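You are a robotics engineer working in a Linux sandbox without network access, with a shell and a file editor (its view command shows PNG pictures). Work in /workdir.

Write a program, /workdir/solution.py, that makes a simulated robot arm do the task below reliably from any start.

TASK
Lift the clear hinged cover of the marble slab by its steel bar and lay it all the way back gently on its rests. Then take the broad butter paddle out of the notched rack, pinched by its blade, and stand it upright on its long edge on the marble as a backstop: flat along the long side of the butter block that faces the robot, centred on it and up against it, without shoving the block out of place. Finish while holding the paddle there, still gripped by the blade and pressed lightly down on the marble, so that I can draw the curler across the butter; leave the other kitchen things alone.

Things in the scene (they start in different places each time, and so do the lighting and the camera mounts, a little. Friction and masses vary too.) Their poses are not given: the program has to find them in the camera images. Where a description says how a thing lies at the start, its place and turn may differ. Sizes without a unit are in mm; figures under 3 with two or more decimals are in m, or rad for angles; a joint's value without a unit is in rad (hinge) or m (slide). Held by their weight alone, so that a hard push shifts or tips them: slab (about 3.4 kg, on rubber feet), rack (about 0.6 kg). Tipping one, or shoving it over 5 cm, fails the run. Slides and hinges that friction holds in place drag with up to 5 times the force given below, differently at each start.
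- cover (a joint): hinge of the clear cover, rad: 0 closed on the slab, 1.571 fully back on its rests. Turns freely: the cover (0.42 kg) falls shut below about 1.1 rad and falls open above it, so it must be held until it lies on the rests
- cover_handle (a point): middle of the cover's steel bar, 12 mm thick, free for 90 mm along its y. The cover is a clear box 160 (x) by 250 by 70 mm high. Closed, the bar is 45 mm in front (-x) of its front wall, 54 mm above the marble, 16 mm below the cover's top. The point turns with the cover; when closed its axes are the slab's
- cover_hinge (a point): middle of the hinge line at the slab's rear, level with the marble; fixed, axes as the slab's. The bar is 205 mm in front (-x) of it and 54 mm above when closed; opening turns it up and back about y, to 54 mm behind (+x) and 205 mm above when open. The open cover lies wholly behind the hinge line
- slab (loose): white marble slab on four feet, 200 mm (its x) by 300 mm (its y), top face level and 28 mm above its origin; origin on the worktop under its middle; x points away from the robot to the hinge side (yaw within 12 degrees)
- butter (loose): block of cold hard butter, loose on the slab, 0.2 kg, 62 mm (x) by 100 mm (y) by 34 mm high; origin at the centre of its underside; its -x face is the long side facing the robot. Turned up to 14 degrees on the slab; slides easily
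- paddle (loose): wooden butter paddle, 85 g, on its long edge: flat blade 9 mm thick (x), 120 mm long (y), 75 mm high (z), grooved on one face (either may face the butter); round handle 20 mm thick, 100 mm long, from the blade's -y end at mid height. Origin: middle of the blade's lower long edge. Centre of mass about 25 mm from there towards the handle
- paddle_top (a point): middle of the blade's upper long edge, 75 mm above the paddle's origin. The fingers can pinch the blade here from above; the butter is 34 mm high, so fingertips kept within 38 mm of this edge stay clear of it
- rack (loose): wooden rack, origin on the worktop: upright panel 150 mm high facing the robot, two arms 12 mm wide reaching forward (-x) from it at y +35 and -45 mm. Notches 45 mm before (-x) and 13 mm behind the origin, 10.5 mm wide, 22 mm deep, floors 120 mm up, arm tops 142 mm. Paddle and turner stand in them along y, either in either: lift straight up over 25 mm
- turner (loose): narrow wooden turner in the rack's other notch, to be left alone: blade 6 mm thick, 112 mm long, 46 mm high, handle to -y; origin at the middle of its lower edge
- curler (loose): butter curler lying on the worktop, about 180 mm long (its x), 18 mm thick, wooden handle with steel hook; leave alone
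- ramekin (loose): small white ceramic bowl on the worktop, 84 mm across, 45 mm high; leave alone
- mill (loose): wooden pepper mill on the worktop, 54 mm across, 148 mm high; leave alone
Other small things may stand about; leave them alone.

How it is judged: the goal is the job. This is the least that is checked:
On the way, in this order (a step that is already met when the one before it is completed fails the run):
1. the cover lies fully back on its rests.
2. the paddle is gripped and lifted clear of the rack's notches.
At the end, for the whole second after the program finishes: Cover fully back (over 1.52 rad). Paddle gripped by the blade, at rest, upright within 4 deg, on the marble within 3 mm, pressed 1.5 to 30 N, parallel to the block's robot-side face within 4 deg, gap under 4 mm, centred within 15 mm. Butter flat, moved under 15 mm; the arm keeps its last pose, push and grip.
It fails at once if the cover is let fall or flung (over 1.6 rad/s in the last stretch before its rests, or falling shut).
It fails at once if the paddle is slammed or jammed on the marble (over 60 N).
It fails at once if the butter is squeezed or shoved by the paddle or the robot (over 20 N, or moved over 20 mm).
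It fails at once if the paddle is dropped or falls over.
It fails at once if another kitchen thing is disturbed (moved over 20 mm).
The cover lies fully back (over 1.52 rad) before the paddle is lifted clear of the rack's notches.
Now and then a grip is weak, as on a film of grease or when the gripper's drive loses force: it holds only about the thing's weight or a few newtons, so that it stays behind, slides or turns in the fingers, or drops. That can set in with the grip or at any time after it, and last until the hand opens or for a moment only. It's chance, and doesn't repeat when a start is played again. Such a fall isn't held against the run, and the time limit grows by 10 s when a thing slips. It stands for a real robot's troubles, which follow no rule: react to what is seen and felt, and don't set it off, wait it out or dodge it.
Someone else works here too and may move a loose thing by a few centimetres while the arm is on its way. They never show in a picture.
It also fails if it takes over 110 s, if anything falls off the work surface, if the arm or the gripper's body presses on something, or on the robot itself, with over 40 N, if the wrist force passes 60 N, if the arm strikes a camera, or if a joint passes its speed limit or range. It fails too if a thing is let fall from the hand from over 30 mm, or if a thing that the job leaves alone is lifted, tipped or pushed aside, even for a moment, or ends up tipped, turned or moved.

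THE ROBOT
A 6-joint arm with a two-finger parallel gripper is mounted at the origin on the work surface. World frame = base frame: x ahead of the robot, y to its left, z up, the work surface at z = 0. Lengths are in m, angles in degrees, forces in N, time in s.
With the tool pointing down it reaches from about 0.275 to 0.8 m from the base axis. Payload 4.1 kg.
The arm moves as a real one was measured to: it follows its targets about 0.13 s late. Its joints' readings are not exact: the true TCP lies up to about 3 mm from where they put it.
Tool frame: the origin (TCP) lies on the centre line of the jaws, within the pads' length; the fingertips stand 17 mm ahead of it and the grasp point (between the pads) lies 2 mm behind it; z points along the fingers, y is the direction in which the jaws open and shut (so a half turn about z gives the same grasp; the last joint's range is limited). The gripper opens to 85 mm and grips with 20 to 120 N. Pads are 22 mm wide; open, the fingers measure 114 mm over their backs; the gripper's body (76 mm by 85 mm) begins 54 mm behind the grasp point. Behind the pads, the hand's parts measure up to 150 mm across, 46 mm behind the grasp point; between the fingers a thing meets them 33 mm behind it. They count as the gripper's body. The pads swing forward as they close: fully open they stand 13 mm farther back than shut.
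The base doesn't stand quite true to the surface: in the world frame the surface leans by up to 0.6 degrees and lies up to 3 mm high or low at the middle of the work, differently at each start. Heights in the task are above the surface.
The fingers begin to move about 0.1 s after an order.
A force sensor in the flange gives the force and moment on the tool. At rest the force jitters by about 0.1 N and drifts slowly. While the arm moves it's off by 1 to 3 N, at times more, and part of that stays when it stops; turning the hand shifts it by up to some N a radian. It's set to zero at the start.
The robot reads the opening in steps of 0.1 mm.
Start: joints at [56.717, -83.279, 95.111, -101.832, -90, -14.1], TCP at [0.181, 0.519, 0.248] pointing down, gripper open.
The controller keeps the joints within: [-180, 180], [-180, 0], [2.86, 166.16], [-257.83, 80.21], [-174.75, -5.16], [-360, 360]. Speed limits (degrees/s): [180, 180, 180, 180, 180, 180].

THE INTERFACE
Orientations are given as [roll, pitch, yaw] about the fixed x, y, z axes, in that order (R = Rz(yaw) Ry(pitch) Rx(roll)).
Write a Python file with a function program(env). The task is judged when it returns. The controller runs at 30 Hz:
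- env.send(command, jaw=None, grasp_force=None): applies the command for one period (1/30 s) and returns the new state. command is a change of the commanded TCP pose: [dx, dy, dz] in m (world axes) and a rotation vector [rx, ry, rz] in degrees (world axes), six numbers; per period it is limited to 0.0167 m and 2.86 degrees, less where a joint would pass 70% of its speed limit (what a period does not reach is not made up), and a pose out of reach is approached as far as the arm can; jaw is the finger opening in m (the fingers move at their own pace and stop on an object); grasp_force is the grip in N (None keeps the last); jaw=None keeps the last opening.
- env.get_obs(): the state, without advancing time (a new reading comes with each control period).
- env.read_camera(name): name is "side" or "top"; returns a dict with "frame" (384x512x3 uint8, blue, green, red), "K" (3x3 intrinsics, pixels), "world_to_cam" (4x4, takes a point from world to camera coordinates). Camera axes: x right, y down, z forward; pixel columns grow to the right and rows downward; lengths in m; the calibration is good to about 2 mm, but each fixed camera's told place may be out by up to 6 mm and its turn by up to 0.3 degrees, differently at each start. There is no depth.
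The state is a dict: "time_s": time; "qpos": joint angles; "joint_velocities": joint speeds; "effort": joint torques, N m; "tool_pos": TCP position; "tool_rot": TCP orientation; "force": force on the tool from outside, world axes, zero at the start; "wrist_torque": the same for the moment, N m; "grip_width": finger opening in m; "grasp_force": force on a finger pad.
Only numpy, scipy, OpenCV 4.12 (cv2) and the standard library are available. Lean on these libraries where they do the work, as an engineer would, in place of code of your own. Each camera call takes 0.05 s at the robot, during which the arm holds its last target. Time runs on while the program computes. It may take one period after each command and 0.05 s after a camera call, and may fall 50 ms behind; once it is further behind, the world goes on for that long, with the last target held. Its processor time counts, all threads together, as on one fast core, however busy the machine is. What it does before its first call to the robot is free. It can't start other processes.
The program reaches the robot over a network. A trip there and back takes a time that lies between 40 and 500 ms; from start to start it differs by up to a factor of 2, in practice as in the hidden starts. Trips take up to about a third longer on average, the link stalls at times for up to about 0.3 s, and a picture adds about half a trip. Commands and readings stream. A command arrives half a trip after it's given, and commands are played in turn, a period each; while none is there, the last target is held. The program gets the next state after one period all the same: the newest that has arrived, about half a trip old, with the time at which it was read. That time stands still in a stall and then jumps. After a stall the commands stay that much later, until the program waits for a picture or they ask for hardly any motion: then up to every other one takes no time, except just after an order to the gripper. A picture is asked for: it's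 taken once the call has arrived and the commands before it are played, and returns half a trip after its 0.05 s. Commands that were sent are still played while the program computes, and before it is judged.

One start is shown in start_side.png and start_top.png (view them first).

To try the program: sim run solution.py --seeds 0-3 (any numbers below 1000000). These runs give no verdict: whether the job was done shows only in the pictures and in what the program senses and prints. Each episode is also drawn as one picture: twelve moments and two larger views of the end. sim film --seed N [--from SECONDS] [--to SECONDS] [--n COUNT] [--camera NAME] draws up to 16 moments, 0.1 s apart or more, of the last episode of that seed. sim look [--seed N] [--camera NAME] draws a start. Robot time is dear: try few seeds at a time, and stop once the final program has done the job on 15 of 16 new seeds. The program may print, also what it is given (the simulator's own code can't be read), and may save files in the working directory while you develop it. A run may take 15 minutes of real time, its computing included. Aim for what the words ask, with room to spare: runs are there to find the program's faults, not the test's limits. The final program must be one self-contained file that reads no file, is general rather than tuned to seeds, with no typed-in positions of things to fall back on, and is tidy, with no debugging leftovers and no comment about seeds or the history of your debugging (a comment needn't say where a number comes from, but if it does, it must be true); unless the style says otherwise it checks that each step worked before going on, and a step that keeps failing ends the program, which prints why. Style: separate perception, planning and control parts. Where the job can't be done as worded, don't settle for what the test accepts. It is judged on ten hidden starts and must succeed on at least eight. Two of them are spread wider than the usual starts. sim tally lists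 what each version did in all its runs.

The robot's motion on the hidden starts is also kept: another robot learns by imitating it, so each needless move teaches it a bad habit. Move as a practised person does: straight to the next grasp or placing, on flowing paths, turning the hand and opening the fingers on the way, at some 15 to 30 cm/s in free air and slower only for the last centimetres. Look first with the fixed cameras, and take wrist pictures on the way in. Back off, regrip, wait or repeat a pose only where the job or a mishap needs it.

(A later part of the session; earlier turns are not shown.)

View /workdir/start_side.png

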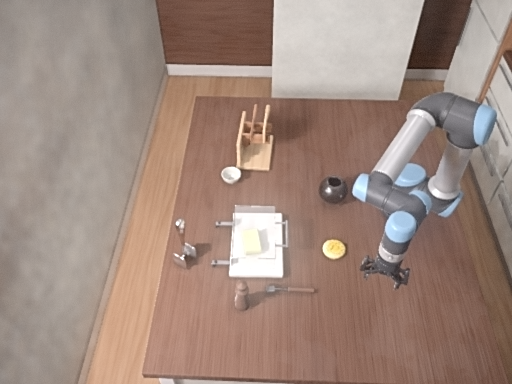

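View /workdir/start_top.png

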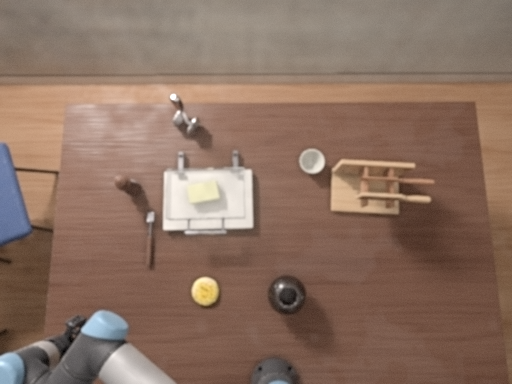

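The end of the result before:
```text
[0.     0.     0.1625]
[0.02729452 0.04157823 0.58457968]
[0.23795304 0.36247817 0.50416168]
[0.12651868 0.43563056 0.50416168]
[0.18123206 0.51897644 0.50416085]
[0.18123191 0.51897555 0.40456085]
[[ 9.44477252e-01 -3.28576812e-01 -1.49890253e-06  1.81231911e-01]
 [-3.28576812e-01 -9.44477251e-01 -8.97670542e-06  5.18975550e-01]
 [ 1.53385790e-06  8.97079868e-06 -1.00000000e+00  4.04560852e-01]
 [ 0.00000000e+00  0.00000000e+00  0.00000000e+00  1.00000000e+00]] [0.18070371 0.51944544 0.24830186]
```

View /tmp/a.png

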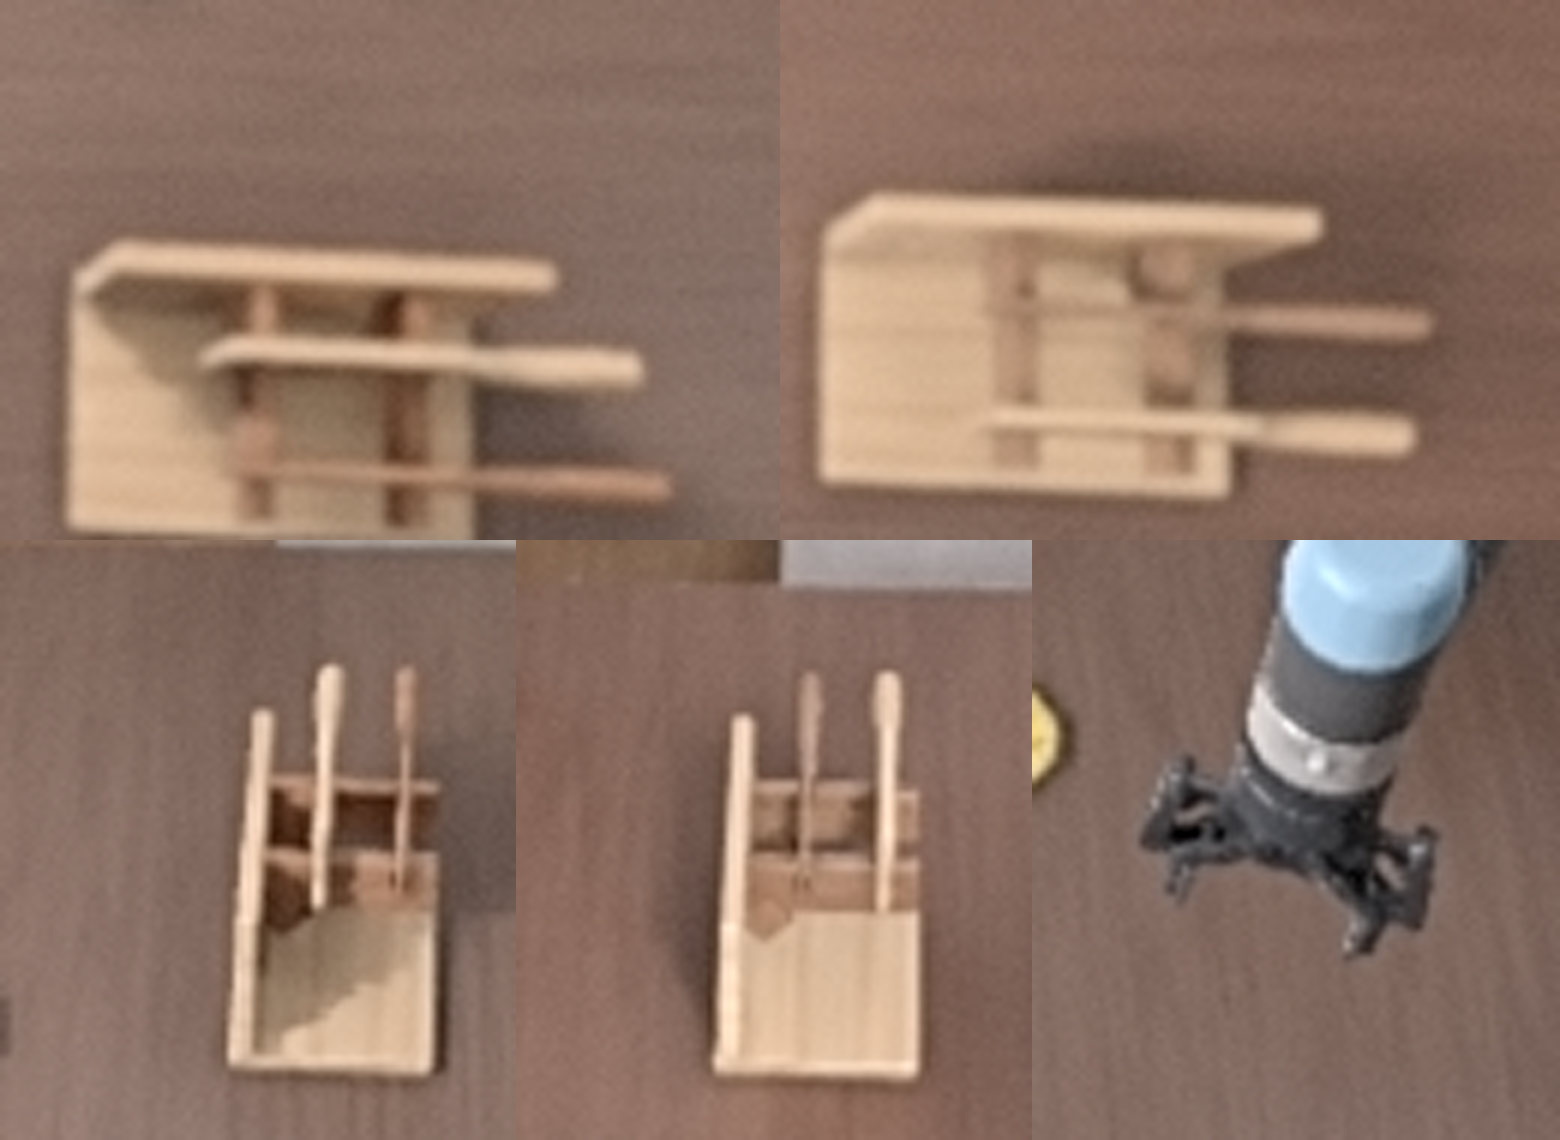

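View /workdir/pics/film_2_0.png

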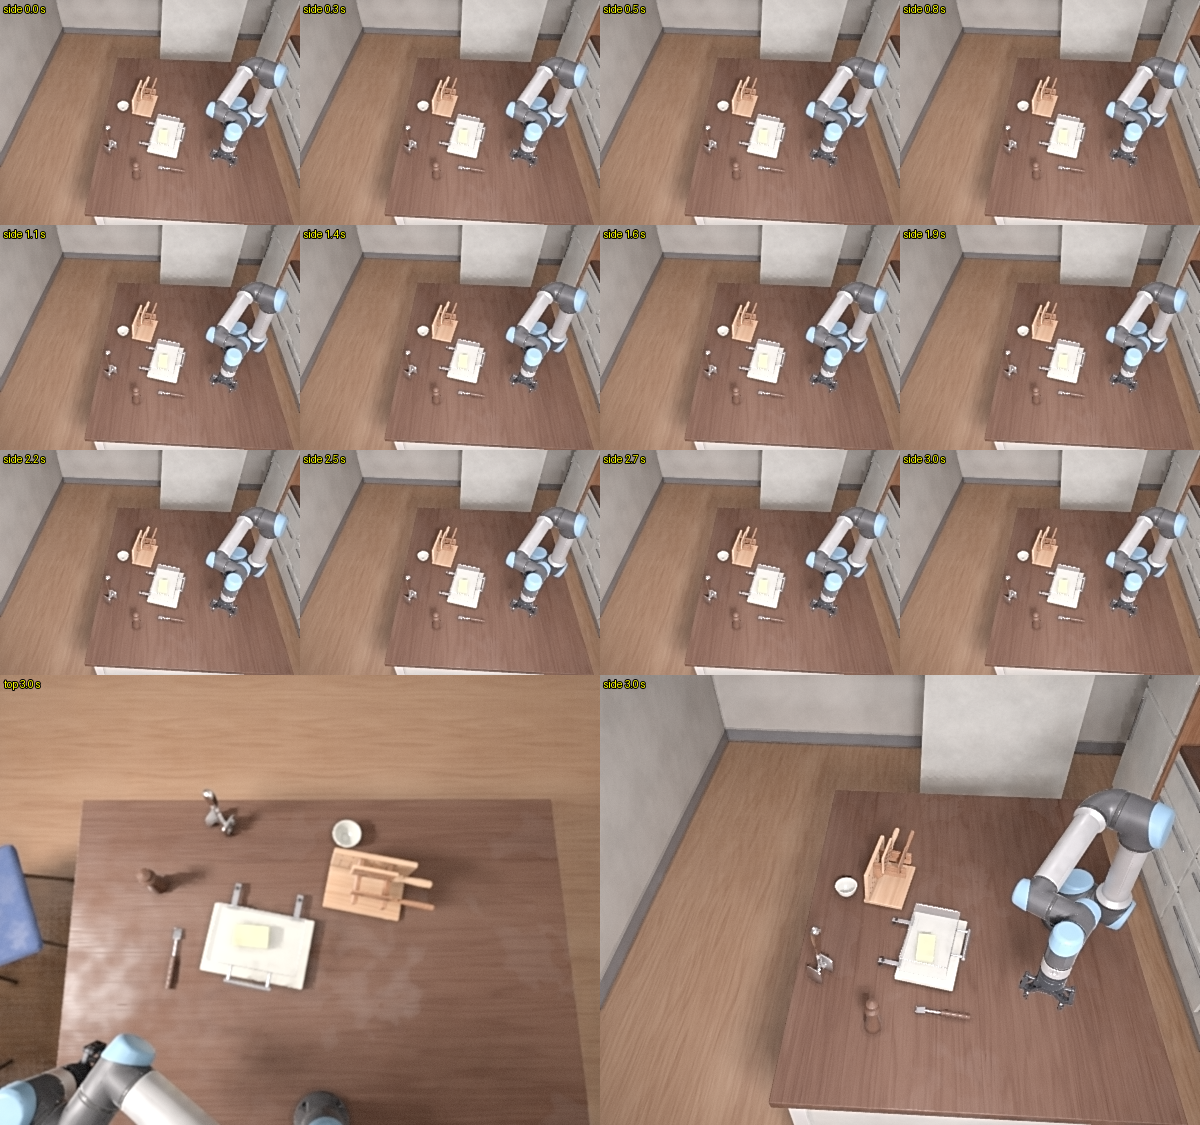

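```bash
cd /workdir; cat > /tmp/b.py <<'E'
import pickle,cv2,numpy as np
def crop(s,n,P,w,h,f):
    c=pickle.load(open(f'data/s{s}.pkl','rb'))[n][0]
    p=c['K']@(c['world_to_cam']@np.r_[P,1])[:3];u,v=(p[:2]/p[2]).astype(int)
    return cv2.resize(c['frame'][v-h:v+h,u-w:u+w],None,fx=f,fy=f,interpolation=cv2.INTER_CUBIC)
S=[(0,(.55,.18,.03)),(14,(.59,.1,.03)),(10,(.58,.14,.03))]
r1=np.hstack([crop(s,'top',P,56,52,5) for s,P in S])
r2=np.hstack([crop(s,'side',P,56,56,5) for s,P in S])
cv2.imwrite('/tmp/a.png',np.vstack([r1,r2]))
E
python3 /tmp/b.py
```

View /tmp/a.png

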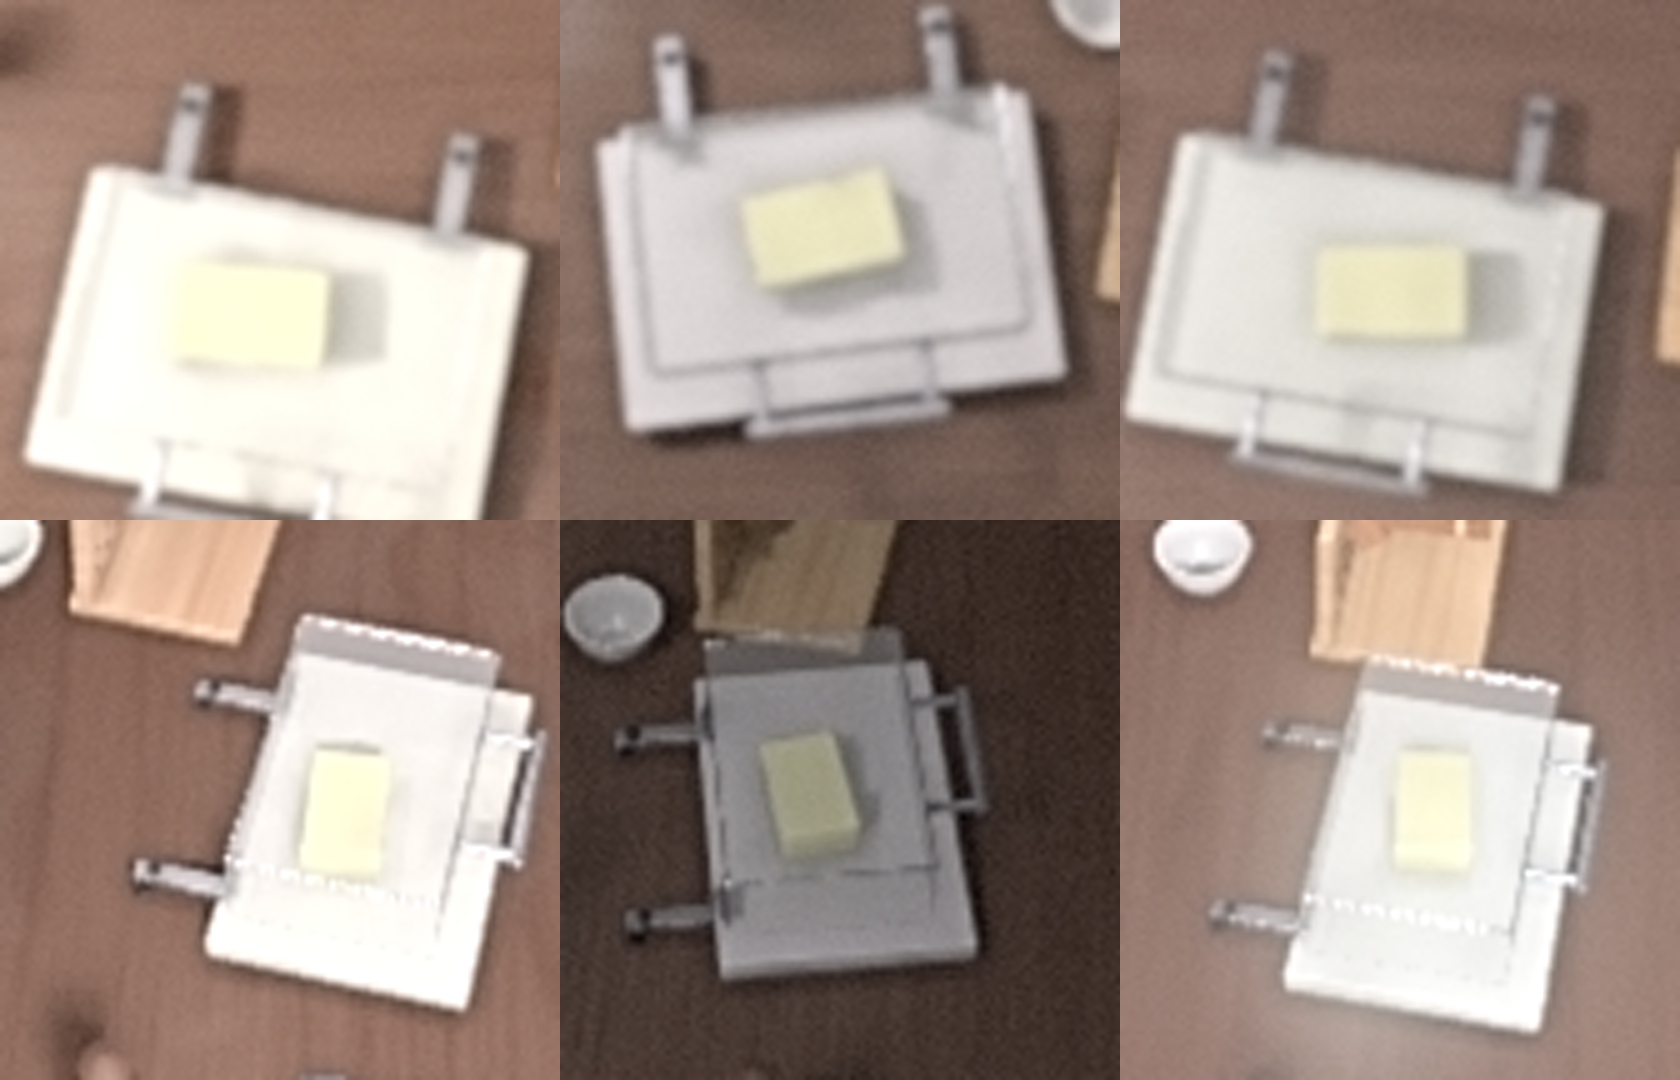

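```bash
cd /workdir; mkdir -p dev; cat > dev/vis.py <<'E'
import cv2, numpy as np
from scipy.spatial.transform import Rotation
cv2.setNumThreads(1)
def frame(xyz=(0,0,0), yaw=0., pitch=0., roll=0.):
    T=np.eye(4); T[:3,:3]=Rotation.from_euler('xyz',[roll,pitch,yaw]).as_matrix(); T[:3,3]=xyz
    return T
def apply(T,p): return np.asarray(p)@T[:3,:3].T+T[:3,3]
BOX_FACES=np.array([[0,1,3,2],[4,6,7,5],[0,4,5,1],[2,3,7,6],[0,2,6,4],[1,5,7,3]])
def box(x,y,z): return np.array([(a,b,c) for a in x for b in y for c in z],float)/1000
def rod(a,b,r,r2=None):
    a,b=np.array(a,float),np.array(b,float)
    u,v=np.linalg.svd((b-a)[None])[2][1:]
    t=np.arange(12)*np.pi/6
    ring=np.outer(np.cos(t),u)+np.outer(np.sin(t),v)
    return np.vstack([a+r*ring,b+(r2 or r)*ring])/1000
class View:
    def __init__(s,shot,blur):
        s.image=shot['frame'].astype(np.float32); s.P=shot['K']@shot['world_to_cam'][:3]
        s.eye=np.linalg.inv(shot['world_to_cam'])[:3,3]; s.blur=blur
        s.free=np.ones(s.image.shape[:2],np.uint8)
    def project(s,p):
        q=np.asarray(p)@s.P[:,:3].T+s.P[:,3]; return q[...,:2]/q[...,2:]
    def window(s,solids,m):
        uv=s.project(np.vstack(solids)); h,w=s.free.shape
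        lo=np.clip(uv.min(0)-m,0,[w-2,h-2]).astype(int); hi=np.clip(uv.max(0)+m+1,lo+2,[w,h]).astype(int)
        return lo,hi
    def labels(s,solids,win,S=4):
        lo,hi=win; out=np.zeros(((hi-lo)*S)[::-1],np.uint8)
        for i,v in enumerate(solids):
            uv=np.rint(((s.project(v)-lo+.5)*S-.5)*16).astype(np.int32)
            if len(v)==8:
                c=v[BOX_FACES].mean(1)
                for f in np.flatnonzero(((c-v.mean(0))*(s.eye-c)).sum(1)>0):
                    cv2.fillConvexPoly(out,uv[BOX_FACES[f]],int(1+3*i+f//2),shift=4)
            else: cv2.fillConvexPoly(out,cv2.convexHull(uv),1+3*i,shift=4)
        return out
S=4
def soften(a,sig): return cv2.GaussianBlur(a,(0,0),sig,borderType=cv2.BORDER_REPLICATE)
class Patch:
    def __init__(s,view,solids,mix,margin=7):
        s.view=view; s.win=lo,hi=view.window(solids,margin)
        sl=np.s_[lo[1]:hi[1],lo[0]:hi[0]]
        im=view.image[sl]@np.float32(mix).T
        s.image=soften(im,.6).reshape(im.shape); s.free=view.free[sl].astype(np.float32)
        s.sig=np.hypot(view.blur,.6); s.h,s.w=s.free.shape
        s.cell=(np.arange(s.h*S)[:,None]//S*s.w+np.arange(s.w*S)//S)
        s.weight=s.free.copy()
    def paint(s,solids):
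        lab=s.view.labels(solids,s.win); n=3*len(solids)+1
        cov=np.bincount((s.cell*n+lab).ravel(),minlength=s.h*s.w*n).reshape(s.h,s.w,n).astype(np.float32)/S**2
        cov=soften(cov,s.sig); out=cov[...,0]
        m=(out>.97)*s.free
        s.ground=(soften(s.image*m[...,None],2.5).reshape(s.image.shape)+1e-4*np.median(s.image[m>0],0))/(soften(m,2.5)+1e-4)[...,None]
        s.near=(out<.995)*s.free
        A=cov[...,1:].reshape(-1,n-1); b=(s.image-out[...,None]*s.ground).reshape(len(A),-1); w=s.weight.reshape(-1,1)
        tie=np.kron(np.eye(len(solids)),np.eye(3)-1/3)*.3+1e-4*np.eye(n-1)
        col=np.linalg.solve(A.T@(w*A)+tie,A.T@(w*b))
        s.lut=np.zeros((256,1,b.shape[1]+1),np.float32); s.lut[0,0,-1]=1; s.lut[1:n,0,:-1]=col
        r=(b-A@col).reshape(s.image.shape); e=np.sqrt((r**2).mean(2))
        s.noise=max(np.median(e[s.near>0])*1.5,1.)
        s.weight=(s.free/(1+(e/(2.5*s.noise))**2)).astype(np.float32)
        s.err=e
        return r
    def draw(s,solids):
        lab=s.view.labels(solids,s.win)
        im=cv2.LUT(cv2.merge([lab]*s.lut.shape[2]),s.lut)
        im=soften(cv2.resize(im,(s.w,s.h),interpolation=cv2.INTER_AREA),s.sig)
        return im[...,:-1]+im[...,-1:]*s.ground
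    def normal(s,model,x,steps):
        r=s.paint(model(x)); w=np.sqrt(s.weight*s.near)[...,None]/s.noise
        J=np.stack([((s.draw(model(x+d))-s.draw(model(x-d)))*w).ravel()/2 for d in np.diag(steps) if d.any()],1)
        return J.T@J, J.T@(r*w).ravel()
def refine(view,model,x,steps,mix,iters=8):
    x=np.array(x,float); steps=np.array(steps,float); k=steps>0
    p=Patch(view,model(x),mix)
    for i in range(iters):
        H,g=p.normal(model,x,steps)
        d=np.clip(1.4*np.linalg.solve(H+np.eye(len(g)),g),-3,3); x[k]+=d*steps[k]
        if abs(d).max()<.08: break
    p.iters=i+1
    return x,p
def search(view,outline,mix,x,reach,yaws):
    """slide the outline over the picture"""
    feat=view.image@np.float32(mix)
    best=(-1,x)
    lo,hi=view.window([x[:3]+box((-reach,reach),(-reach,reach),(0,0))],0); 
    c=view.project(x[:3]); 
    for yaw in yaws:
        y=np.array(x,float); y[3]=yaw; solids=outline(y); win=view.window(solids,4)
        t=soften(cv2.resize((view.labels(solids,win,2)>0).astype(np.float32),None,fx=.5,fy=.5,interpolation=cv2.INTER_AREA),1)
        a=np.maximum(win[0]+lo-c,0).astype(int); b=(win[1]+hi-c).astype(int)
        sc=cv2.matchTemplate(feat[a[1]:b[1],a[0]:b[0]],t,cv2.TM_CCOEFF_NORMED)
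        _,s,_,at=cv2.minMaxLoc(sc)
        if s>best[0]:
            y[:3]=unproject(view,c+a+at-win[0],x[2]); best=(s,y)
    return best
def unproject(view,uv,z):
    d=np.linalg.solve(view.P[:,:3],np.r_[uv,1]); return view.eye+d*(z-view.eye[2])/d[2]
def load(s):
    import pickle; d=pickle.load(open(f'/workdir/data/s{s}.pkl','rb'))
    return View(d['top'][0],1.0),View(d['side'][0],.5)
def show(p,solids,f=5):
    r=p.paint(solids); a=p.image; b=p.draw(solids)
    if a.shape[2]==1: a=np.repeat(a,3,2)*3+40;b=np.repeat(b,3,2)*3+40
    return cv2.resize(np.clip(np.hstack([a,b,128+2*(a-b)]),0,255).astype(np.uint8),None,fx=f,fy=f,interpolation=cv2.INTER_NEAREST)
def tile(ims,cols):
    h=max(i.shape[0] for i in ims);w=max(i.shape[1] for i in ims)
    ims=[np.pad(i,((0,h-i.shape[0]),(0,w-i.shape[1]),(0,0))) for i in ims]
    while len(ims)%cols: ims.append(ims[0]*0)
    return np.vstack([np.hstack(ims[i:i+cols]) for i in range(0,len(ims),cols)])
E
cat > dev/shape.py <<'E'
from vis import *
import time
np.set_printoptions(precision=1,suppress=True,linewidth=160)
def place(x,parts):
    T=frame(x[:3],x[3]); return [apply(T,p) for p in parts]
G=np.array([-65,60,110,12,48,110,-65,100,6.])
def paddle(): return [rod((0,-60,37.5),(0,-85,37.5),6,10),rod((0,-85,37.5),(0,-158,37.5),10),box((-4.5,4.5),(-60,60),(0,75))]
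def rack(x,notch,g=G):
    x0,x1,w,t,p0,pw,a0,az,_=g
    pn,tn=(-45,13)[notch],(13,-45)[notch]
    P=frame((pn/1000,x[4],.12),pitch=x[5]);U=frame((tn/1000,x[6],.12))
    parts=[box((x0,x1),(-w,w),(0,t)),box((p0,x1),(-pw,pw),(t,150)),box((a0,p0),(-51,-39),(az,142)),box((a0,p0),(29,41),(az,142)),
      apply(U,rod((0,-56,23),(0,-160,23),7)),apply(U,box((-3,3),(-56,56),(0,46)))]+[apply(P,p) for p in paddle()]
    return place(x,parts)
YEL=(-1,1,0)
if __name__=='__main__':
  ims=[];res={}
  for s in range(20):
    top,side=load(s); t0=time.process_time()
    out=lambda x:rack(x,0)[:2]
    sc,x=search(top,out,YEL,np.array([.55,0,0,0,0,0,0]),450,np.radians([-16,-8,0,8,16]))
    sc,x=search(top,out,YEL,x,50,x[3]+np.radians([-6,-3,0,3,6]));t1=time.process_time()
    e=[]
    for n in (0,1):
        y,p=refine(top,lambda x:rack(x,n),x,[.0015,.0015,0,.015,0,0,0],np.eye(3))
        e.append((p.err[p.near>0].mean(),n,y,p))
    _,n,y,p=min(e,key=lambda a:a[0]);t2=time.process_time()
    sc2,x2=search(side,out,YEL,y,30,[y[3]])
    y2,p2=refine(side,lambda x:rack(x,n),x2,[.0015,.0015,0,.015,0,0,0],np.eye(3))
    print(s,round(sc,2),round(sc2,2),n,np.array([a[0] for a in e]),y[:2]*1000,np.degrees(y[3:4]),(y2-y)[:2]*1000,np.degrees(y2-y)[3:4],p.iters,round(t1-t0,2),round(t2-t1,2))
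    res[s]=(n,y,y2)
    if s in(0,12,17): ims+=[show(p,rack(y,n),3),show(p2,rack(y2,n),3)]
  cv2.imwrite('/tmp/a.png',tile(ims,2))
  import pickle;pickle.dump(res,open('/tmp/rack.pkl','wb'))
E
cd dev; OPENBLAS_NUM_THREADS=1 python3 shape.py
```

View /tmp/a.png

```text
0 0.84 0.81 1 [18.3 16.2] [ 655.8 -137.4] [-11.2] [-5.2  4.1] [-2.1] 6 0.09 0.58
1 0.73 0.73 1 [17.  14.9] [ 569.4 -298.7] [-3.2] [  0.5 -12.7] [-0.7] 8 0.12 0.55
2 0.84 0.83 0 [13.4 13.9] [ 573.2 -172.9] [-10.2] [ 8.5 11.7] [0.4] 7 0.08 0.51
3 0.79 0.85 0 [14.9 15.1] [ 632.4 -241.4] [-3.8] [-0.7 -4.5] [-0.6] 8 0.09 0.63
4 0.81 0.82 0 [12.4 12.7] [ 573.7 -333.7] [-4.7] [9.7 3.8] [0.] 8 0.08 0.49
5 0.76 0.8 1 [17.8 16.9] [ 476.3 -321.1] [-6.8] [12.5  5.1] [-2.] 8 0.09 0.64
6 0.83 0.82 0 [13.6 14.9] [ 653.8 -200.3] [1.6] [-0.2  2.7] [-0.9] 7 0.09 0.41
7 0.8 0.82 0 [13.  13.8] [ 460.8 -194.7] [-8.6] [5.9 3.5] [0.3] 5 0.08 0.41
8 0.82 0.79 0 [14.7 15.2] [ 585.4 -185.4] [-9.] [ -4.1 -11. ] [0.] 8 0.08 0.62
9 0.8 0.84 0 [16.9 17.3] [ 436.3 -333.8] [-14.4] [ 2.3 12.8] [-0.9] 8 0.08 0.72
10 0.81 0.77 0 [12.9 13.9] [ 591.  -160.2] [-7.8] [-1.1 12. ] [0.3] 7 0.09 0.55
11 0.77 0.8 1 [16.4 16.1] [ 514.3 -165.5] [-3.6] [12.7  0.5] [-0.9] 8 0.08 0.37
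12 0.71 0.76 0 [16.6 17.1] [ 500.9 -220.3] [-3.2] [ 6.9 -7.4] [-0.4] 7 0.05 0.27
13 0.76 0.8 1 [14.4 13.1] [ 542.1 -341.2] [4.4] [-6.3 -0.2] [-0.2] 8 0.05 0.33
14 0.8 0.79 0 [14.6 16.2] [ 629.4 -203.4] [-9.9] [14.1 -9.8] [-1.5] 7 0.05 0.45
15 0.75 0.8 1 [18.7 18.6] [ 476. -347.] [5.8] [-4.6  4.5] [-1.3] 8 0.07 0.56
16 0.72 0.71 0 [20.7 20.8] [ 624.6 -147.6] [-0.6] [12.2 -6.3] [-0.5] 8 0.08 0.47
17 0.78 0.84 1 [11.6 11.4] [ 517.6 -261. ] [-3.] [  7.8 -14.1] [-0.4] 8 0.05 0.33
18 0.76 0.78 1 [17.5 17.3] [ 468.9 -232.3] [3.8] [ 4.3 10.2] [-0.5] 8 0.05 0.34
19 0.82 0.79 0 [12.7 13.8] [ 632.4 -252.4] [-4.5] [10.  -8.9] [-1.5] 8 0.07 0.47
```

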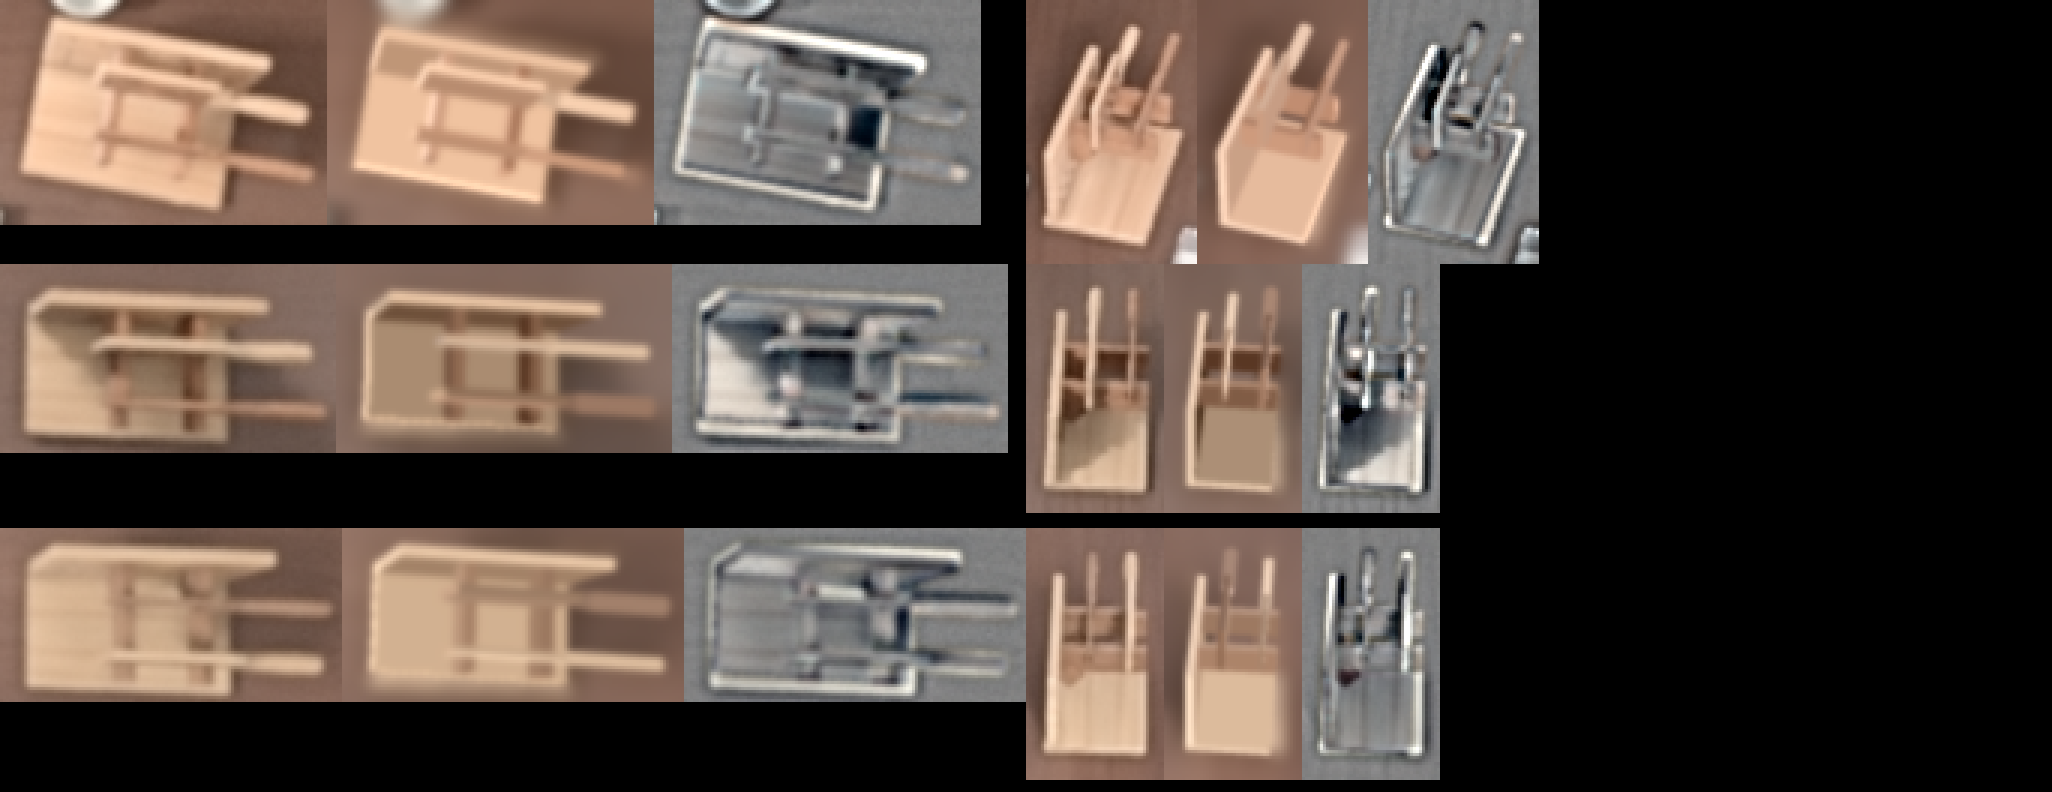

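```bash
cd /workdir/dev; cat > shape2.py <<'E'
from shape import *
import pickle
res=pickle.load(open('/tmp/rack.pkl','rb'))
N=[1,0,1,0,0,1,1,0,0,1,0,0,1,1,0,0,0,0,0,0]
names='x0 x1 w t p0 pw a0 az tl tr tz hr hn hl nr'.split()
g=np.array([-72,64,115,12,52,115,-68,100,172,7,23,10,85,158,6.])
def rack2(x,notch,g):
    x0,x1,w,t,p0,pw,a0,az,tl,tr,tz,hr,hn,hl,nr=g
    pn,tn=(-45,13)[notch],(13,-45)[notch]
    P=frame((pn/1000,x[4],.12),pitch=x[5]);U=frame((tn/1000,x[6],.12),pitch=x[7])
    pad=[rod((0,-hn,37.5),(0,-hl,37.5),hr),rod((0,-60,37.5),(0,-hn,37.5),nr,hr),box((-4.5,4.5),(-60,60),(0,75))]
    parts=[box((x0,x1),(-w,w),(0,t)),box((p0,x1),(-pw,pw),(t,150)),box((a0,p0),(-51,-39),(az,142)),box((a0,p0),(29,41),(az,142)),
      apply(U,rod((0,-56,tz),(0,-tl,tz),tr)),apply(U,box((-3,3),(-56,56),(0,46)))]+[apply(P,p) for p in pad]
    return place(x,parts)
V={s:load(s) for s in range(20)}
X={(s,c):np.r_[res[s][1+c],0] for s in V for c in (0,1)}
st=np.array([.0015,.0015,0,.015,.002,.03,.002,.04]);k=st>0
for it in range(12):
    Hs=np.eye(len(g));gs=np.zeros(len(g));keep={}
    for (s,c),x in X.items():
        m=lambda z:rack2(z[:8],N[s],z[8:])
        z=np.r_[x,g];p=Patch(V[s][c],m(z),np.eye(3));p.paint(m(z))
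        H,b=p.normal(m,z,np.r_[st,np.ones(len(g))*1.5]);n=k.sum()
        pr=np.array([0,0,0,3,10,3,10.]);A=np.linalg.inv(H[:n,:n]+np.diag(pr+1));b[:n]-=pr*x[k]/st[k]
        Hs+=H[n:,n:]-H[n:,:n]@A@H[:n,n:];gs+=b[n:]-H[n:,:n]@A@b[:n];keep[s,c]=(A,H[:n,n:],b[:n],p)
    d=np.clip(1.5*np.linalg.solve(Hs,gs),-3,3);g+=d*1.5
    for key,(A,B,b,p) in keep.items(): X[key][k]+=np.clip(A@(1.5*b-B@d),-3,3)*st[k]
    print(g)
print(dict(zip(names,g.round(1))))
for s in V:
    a,b=X[s,0],X[s,1];print(s,(b-a)[:2]*1000,np.degrees(b-a)[3:4],a[[4,6]]*1000,b[[4,6]]*1000,np.degrees(a[[5,7]]),np.degrees(b[[5,7]]))
cv2.imwrite('/tmp/a.png',tile([show(keep[s,c][3],rack2(X[s,c],N[s],g),3) for s in (0,12,17,1,19) for c in (0,1)],2))
E
OPENBLAS_NUM_THREADS=1 python3 shape2.py
```

View /tmp/a.png

```text
[-72.3  66.9 113.6   9.6  53.5 112.4 -68.   95.6 172.1   7.3  18.5   9.1  88.2 155.6   7.4]
[-73.1  67.8 113.    9.8  53.9 113.4 -68.9  94.9 171.2   7.1  16.4   8.9  89.1 153.7   7.1]
[-73.4  68.1 112.5  10.6  54.  113.6 -69.   94.8 169.7   7.   17.6   8.9  90.4 153.1   7.1]
[-73.5  68.4 112.3  11.2  54.1 113.5 -69.   94.8 168.7   6.9  18.2   8.8  92.1 153.3   6.8]
[-73.7  68.5 112.2  11.8  54.1 113.5 -69.   94.8 168.    6.9  18.3   8.9  93.3 153.3   6.8]
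[-73.8  68.5 112.1  12.1  54.1 113.4 -69.   94.8 167.2   6.8  19.    8.9  94.2 153.4   6.6]
[-73.8  68.6 112.   12.4  54.1 113.5 -69.   94.8 166.8   6.7  19.4   8.9  94.9 153.3   6.5]
[-73.8  68.6 111.9  12.8  54.2 113.5 -69.   94.9 166.2   6.7  19.7   8.9  95.6 153.4   6.3]
[-73.8  68.7 111.9  13.   54.2 113.5 -68.9  95.  166.1   6.7  19.9   8.9  95.6 153.2   6.2]
[-73.8  68.7 111.9  13.   54.2 113.5 -68.9  94.9 166.2   6.6  20.2   8.9  95.8 153.3   6.2]
[-73.8  68.7 111.8  13.3  54.2 113.5 -68.9  95.  165.5   6.6  20.7   8.9  96.1 153.2   6.2]
[-73.8  68.8 111.8  13.4  54.2 113.5 -68.9  95.  165.8   6.6  20.8   8.9  96.1 153.3   6.1]
{'x0': np.float64(-73.8), 'x1': np.float64(68.8), 'w': np.float64(111.8), 't': np.float64(13.4), 'p0': np.float64(54.2), 'pw': np.float64(113.5), 'a0': np.float64(-68.9), 'az': np.float64(95.0), 'tl': np.float64(165.8), 'tr': np.float64(6.6), 'tz': np.float64(20.8), 'hr': np.float64(8.9), 'hn': np.float64(96.1), 'hl': np.float64(153.3), 'nr': np.float64(6.1)}
0 [-11.1   4.6] [0.1] [ -3.7 -10.9] [ 0.9 -5.9] [-1.6 -0.7] [-0.2  8.2]
1 [  0.5 -14.5] [-0.5] [ 1.2 -3.6] [ 3.  -3.6] [0.  1.9] [0.9 2.1]
2 [ 6.7 11.1] [0.2] [-2.5 -6. ] [ 2.1 -1. ] [-1.2 -0.7] [-1.   0.9]
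3 [-1.4 -4.6] [-0.3] [-2.5 -6. ] [-2.1 -6.4] [-1.6  0.3] [-1.3 -0.2]
4 [7.1 4. ] [0.3] [ 0.6 -3.6] [ 2.2 -2.2] [-0.1  2.3] [0.7 0.9]
5 [5.5 5.6] [0.] [-0.4 -0.7] [0.7 0.4] [-0.9  1.8] [0.1 1.8]
6 [0.9 1.2] [-0.6] [-4.6 -2.5] [-4.  -2.6] [-1.3 -1.6] [-0.4  4.5]
7 [5.3 2.2] [-0.1] [-2.9 -3.8] [-0.1 -2.4] [-0.9 -0. ] [-0.6  0.6]
8 [-5.8 -9.9] [0.1] [-6.  -7.3] [-4.7 -6.9] [-0.9 -0.8] [-0.2 -0.8]
9 [-0.9 15. ] [0.2] [-1.  -3.9] [ 2.8 -2.3] [-0.6  0.3] [0.2 2.5]
10 [-1.6 11.8] [0.2] [-1.7 -5.1] [ 1.6 -3.4] [-0.1  1.1] [0.4 0.5]
11 [13.6 -0.7] [-0.3] [-4.  -7.5] [-1.8 -5.5] [0.1 1.7] [0.6 1.5]
12 [ 7.7 -7. ] [-0.4] [ 1.7 -4.8] [ 0.  -0.8] [-1.1  1.4] [0.5 3.9]
13 [-9.1 -1.5] [-0.4] [-4.9 -6.1] [-3.9 -3.2] [-0.1  2.6] [1.1 0.2]
14 [ 7.4 -8.1] [-0.1] [-1.  -4.1] [ 0.1 -5.1] [-0.9 -1.7] [-0.8  0.3]
15 [-5.1  7.6] [-0.4] [ 2.1 -6.8] [ 4.1 -1.6] [1.5 1.1] [ 0.7 -0.5]
16 [11.9 -0.7] [0.1] [-9.3 -3.9] [-0.8 -7.5] [-3.7  6.6] [-0.   5.1]
17 [  7.9 -15.7] [-0.6] [ 2.1 -3.9] [3.  0.5] [-0.6 -0.1] [4.4 5.5]
18 [ 3.  11.9] [-1.1] [ 0.9 -5.3] [ 1.7 -4.2] [1.3 0.2] [-1.  -0.3]
19 [ 7.  -8.6] [-0.3] [-1.2 -6.4] [ 0.  -6.2] [-0.1  0.5] [-1.1  0.1]
```

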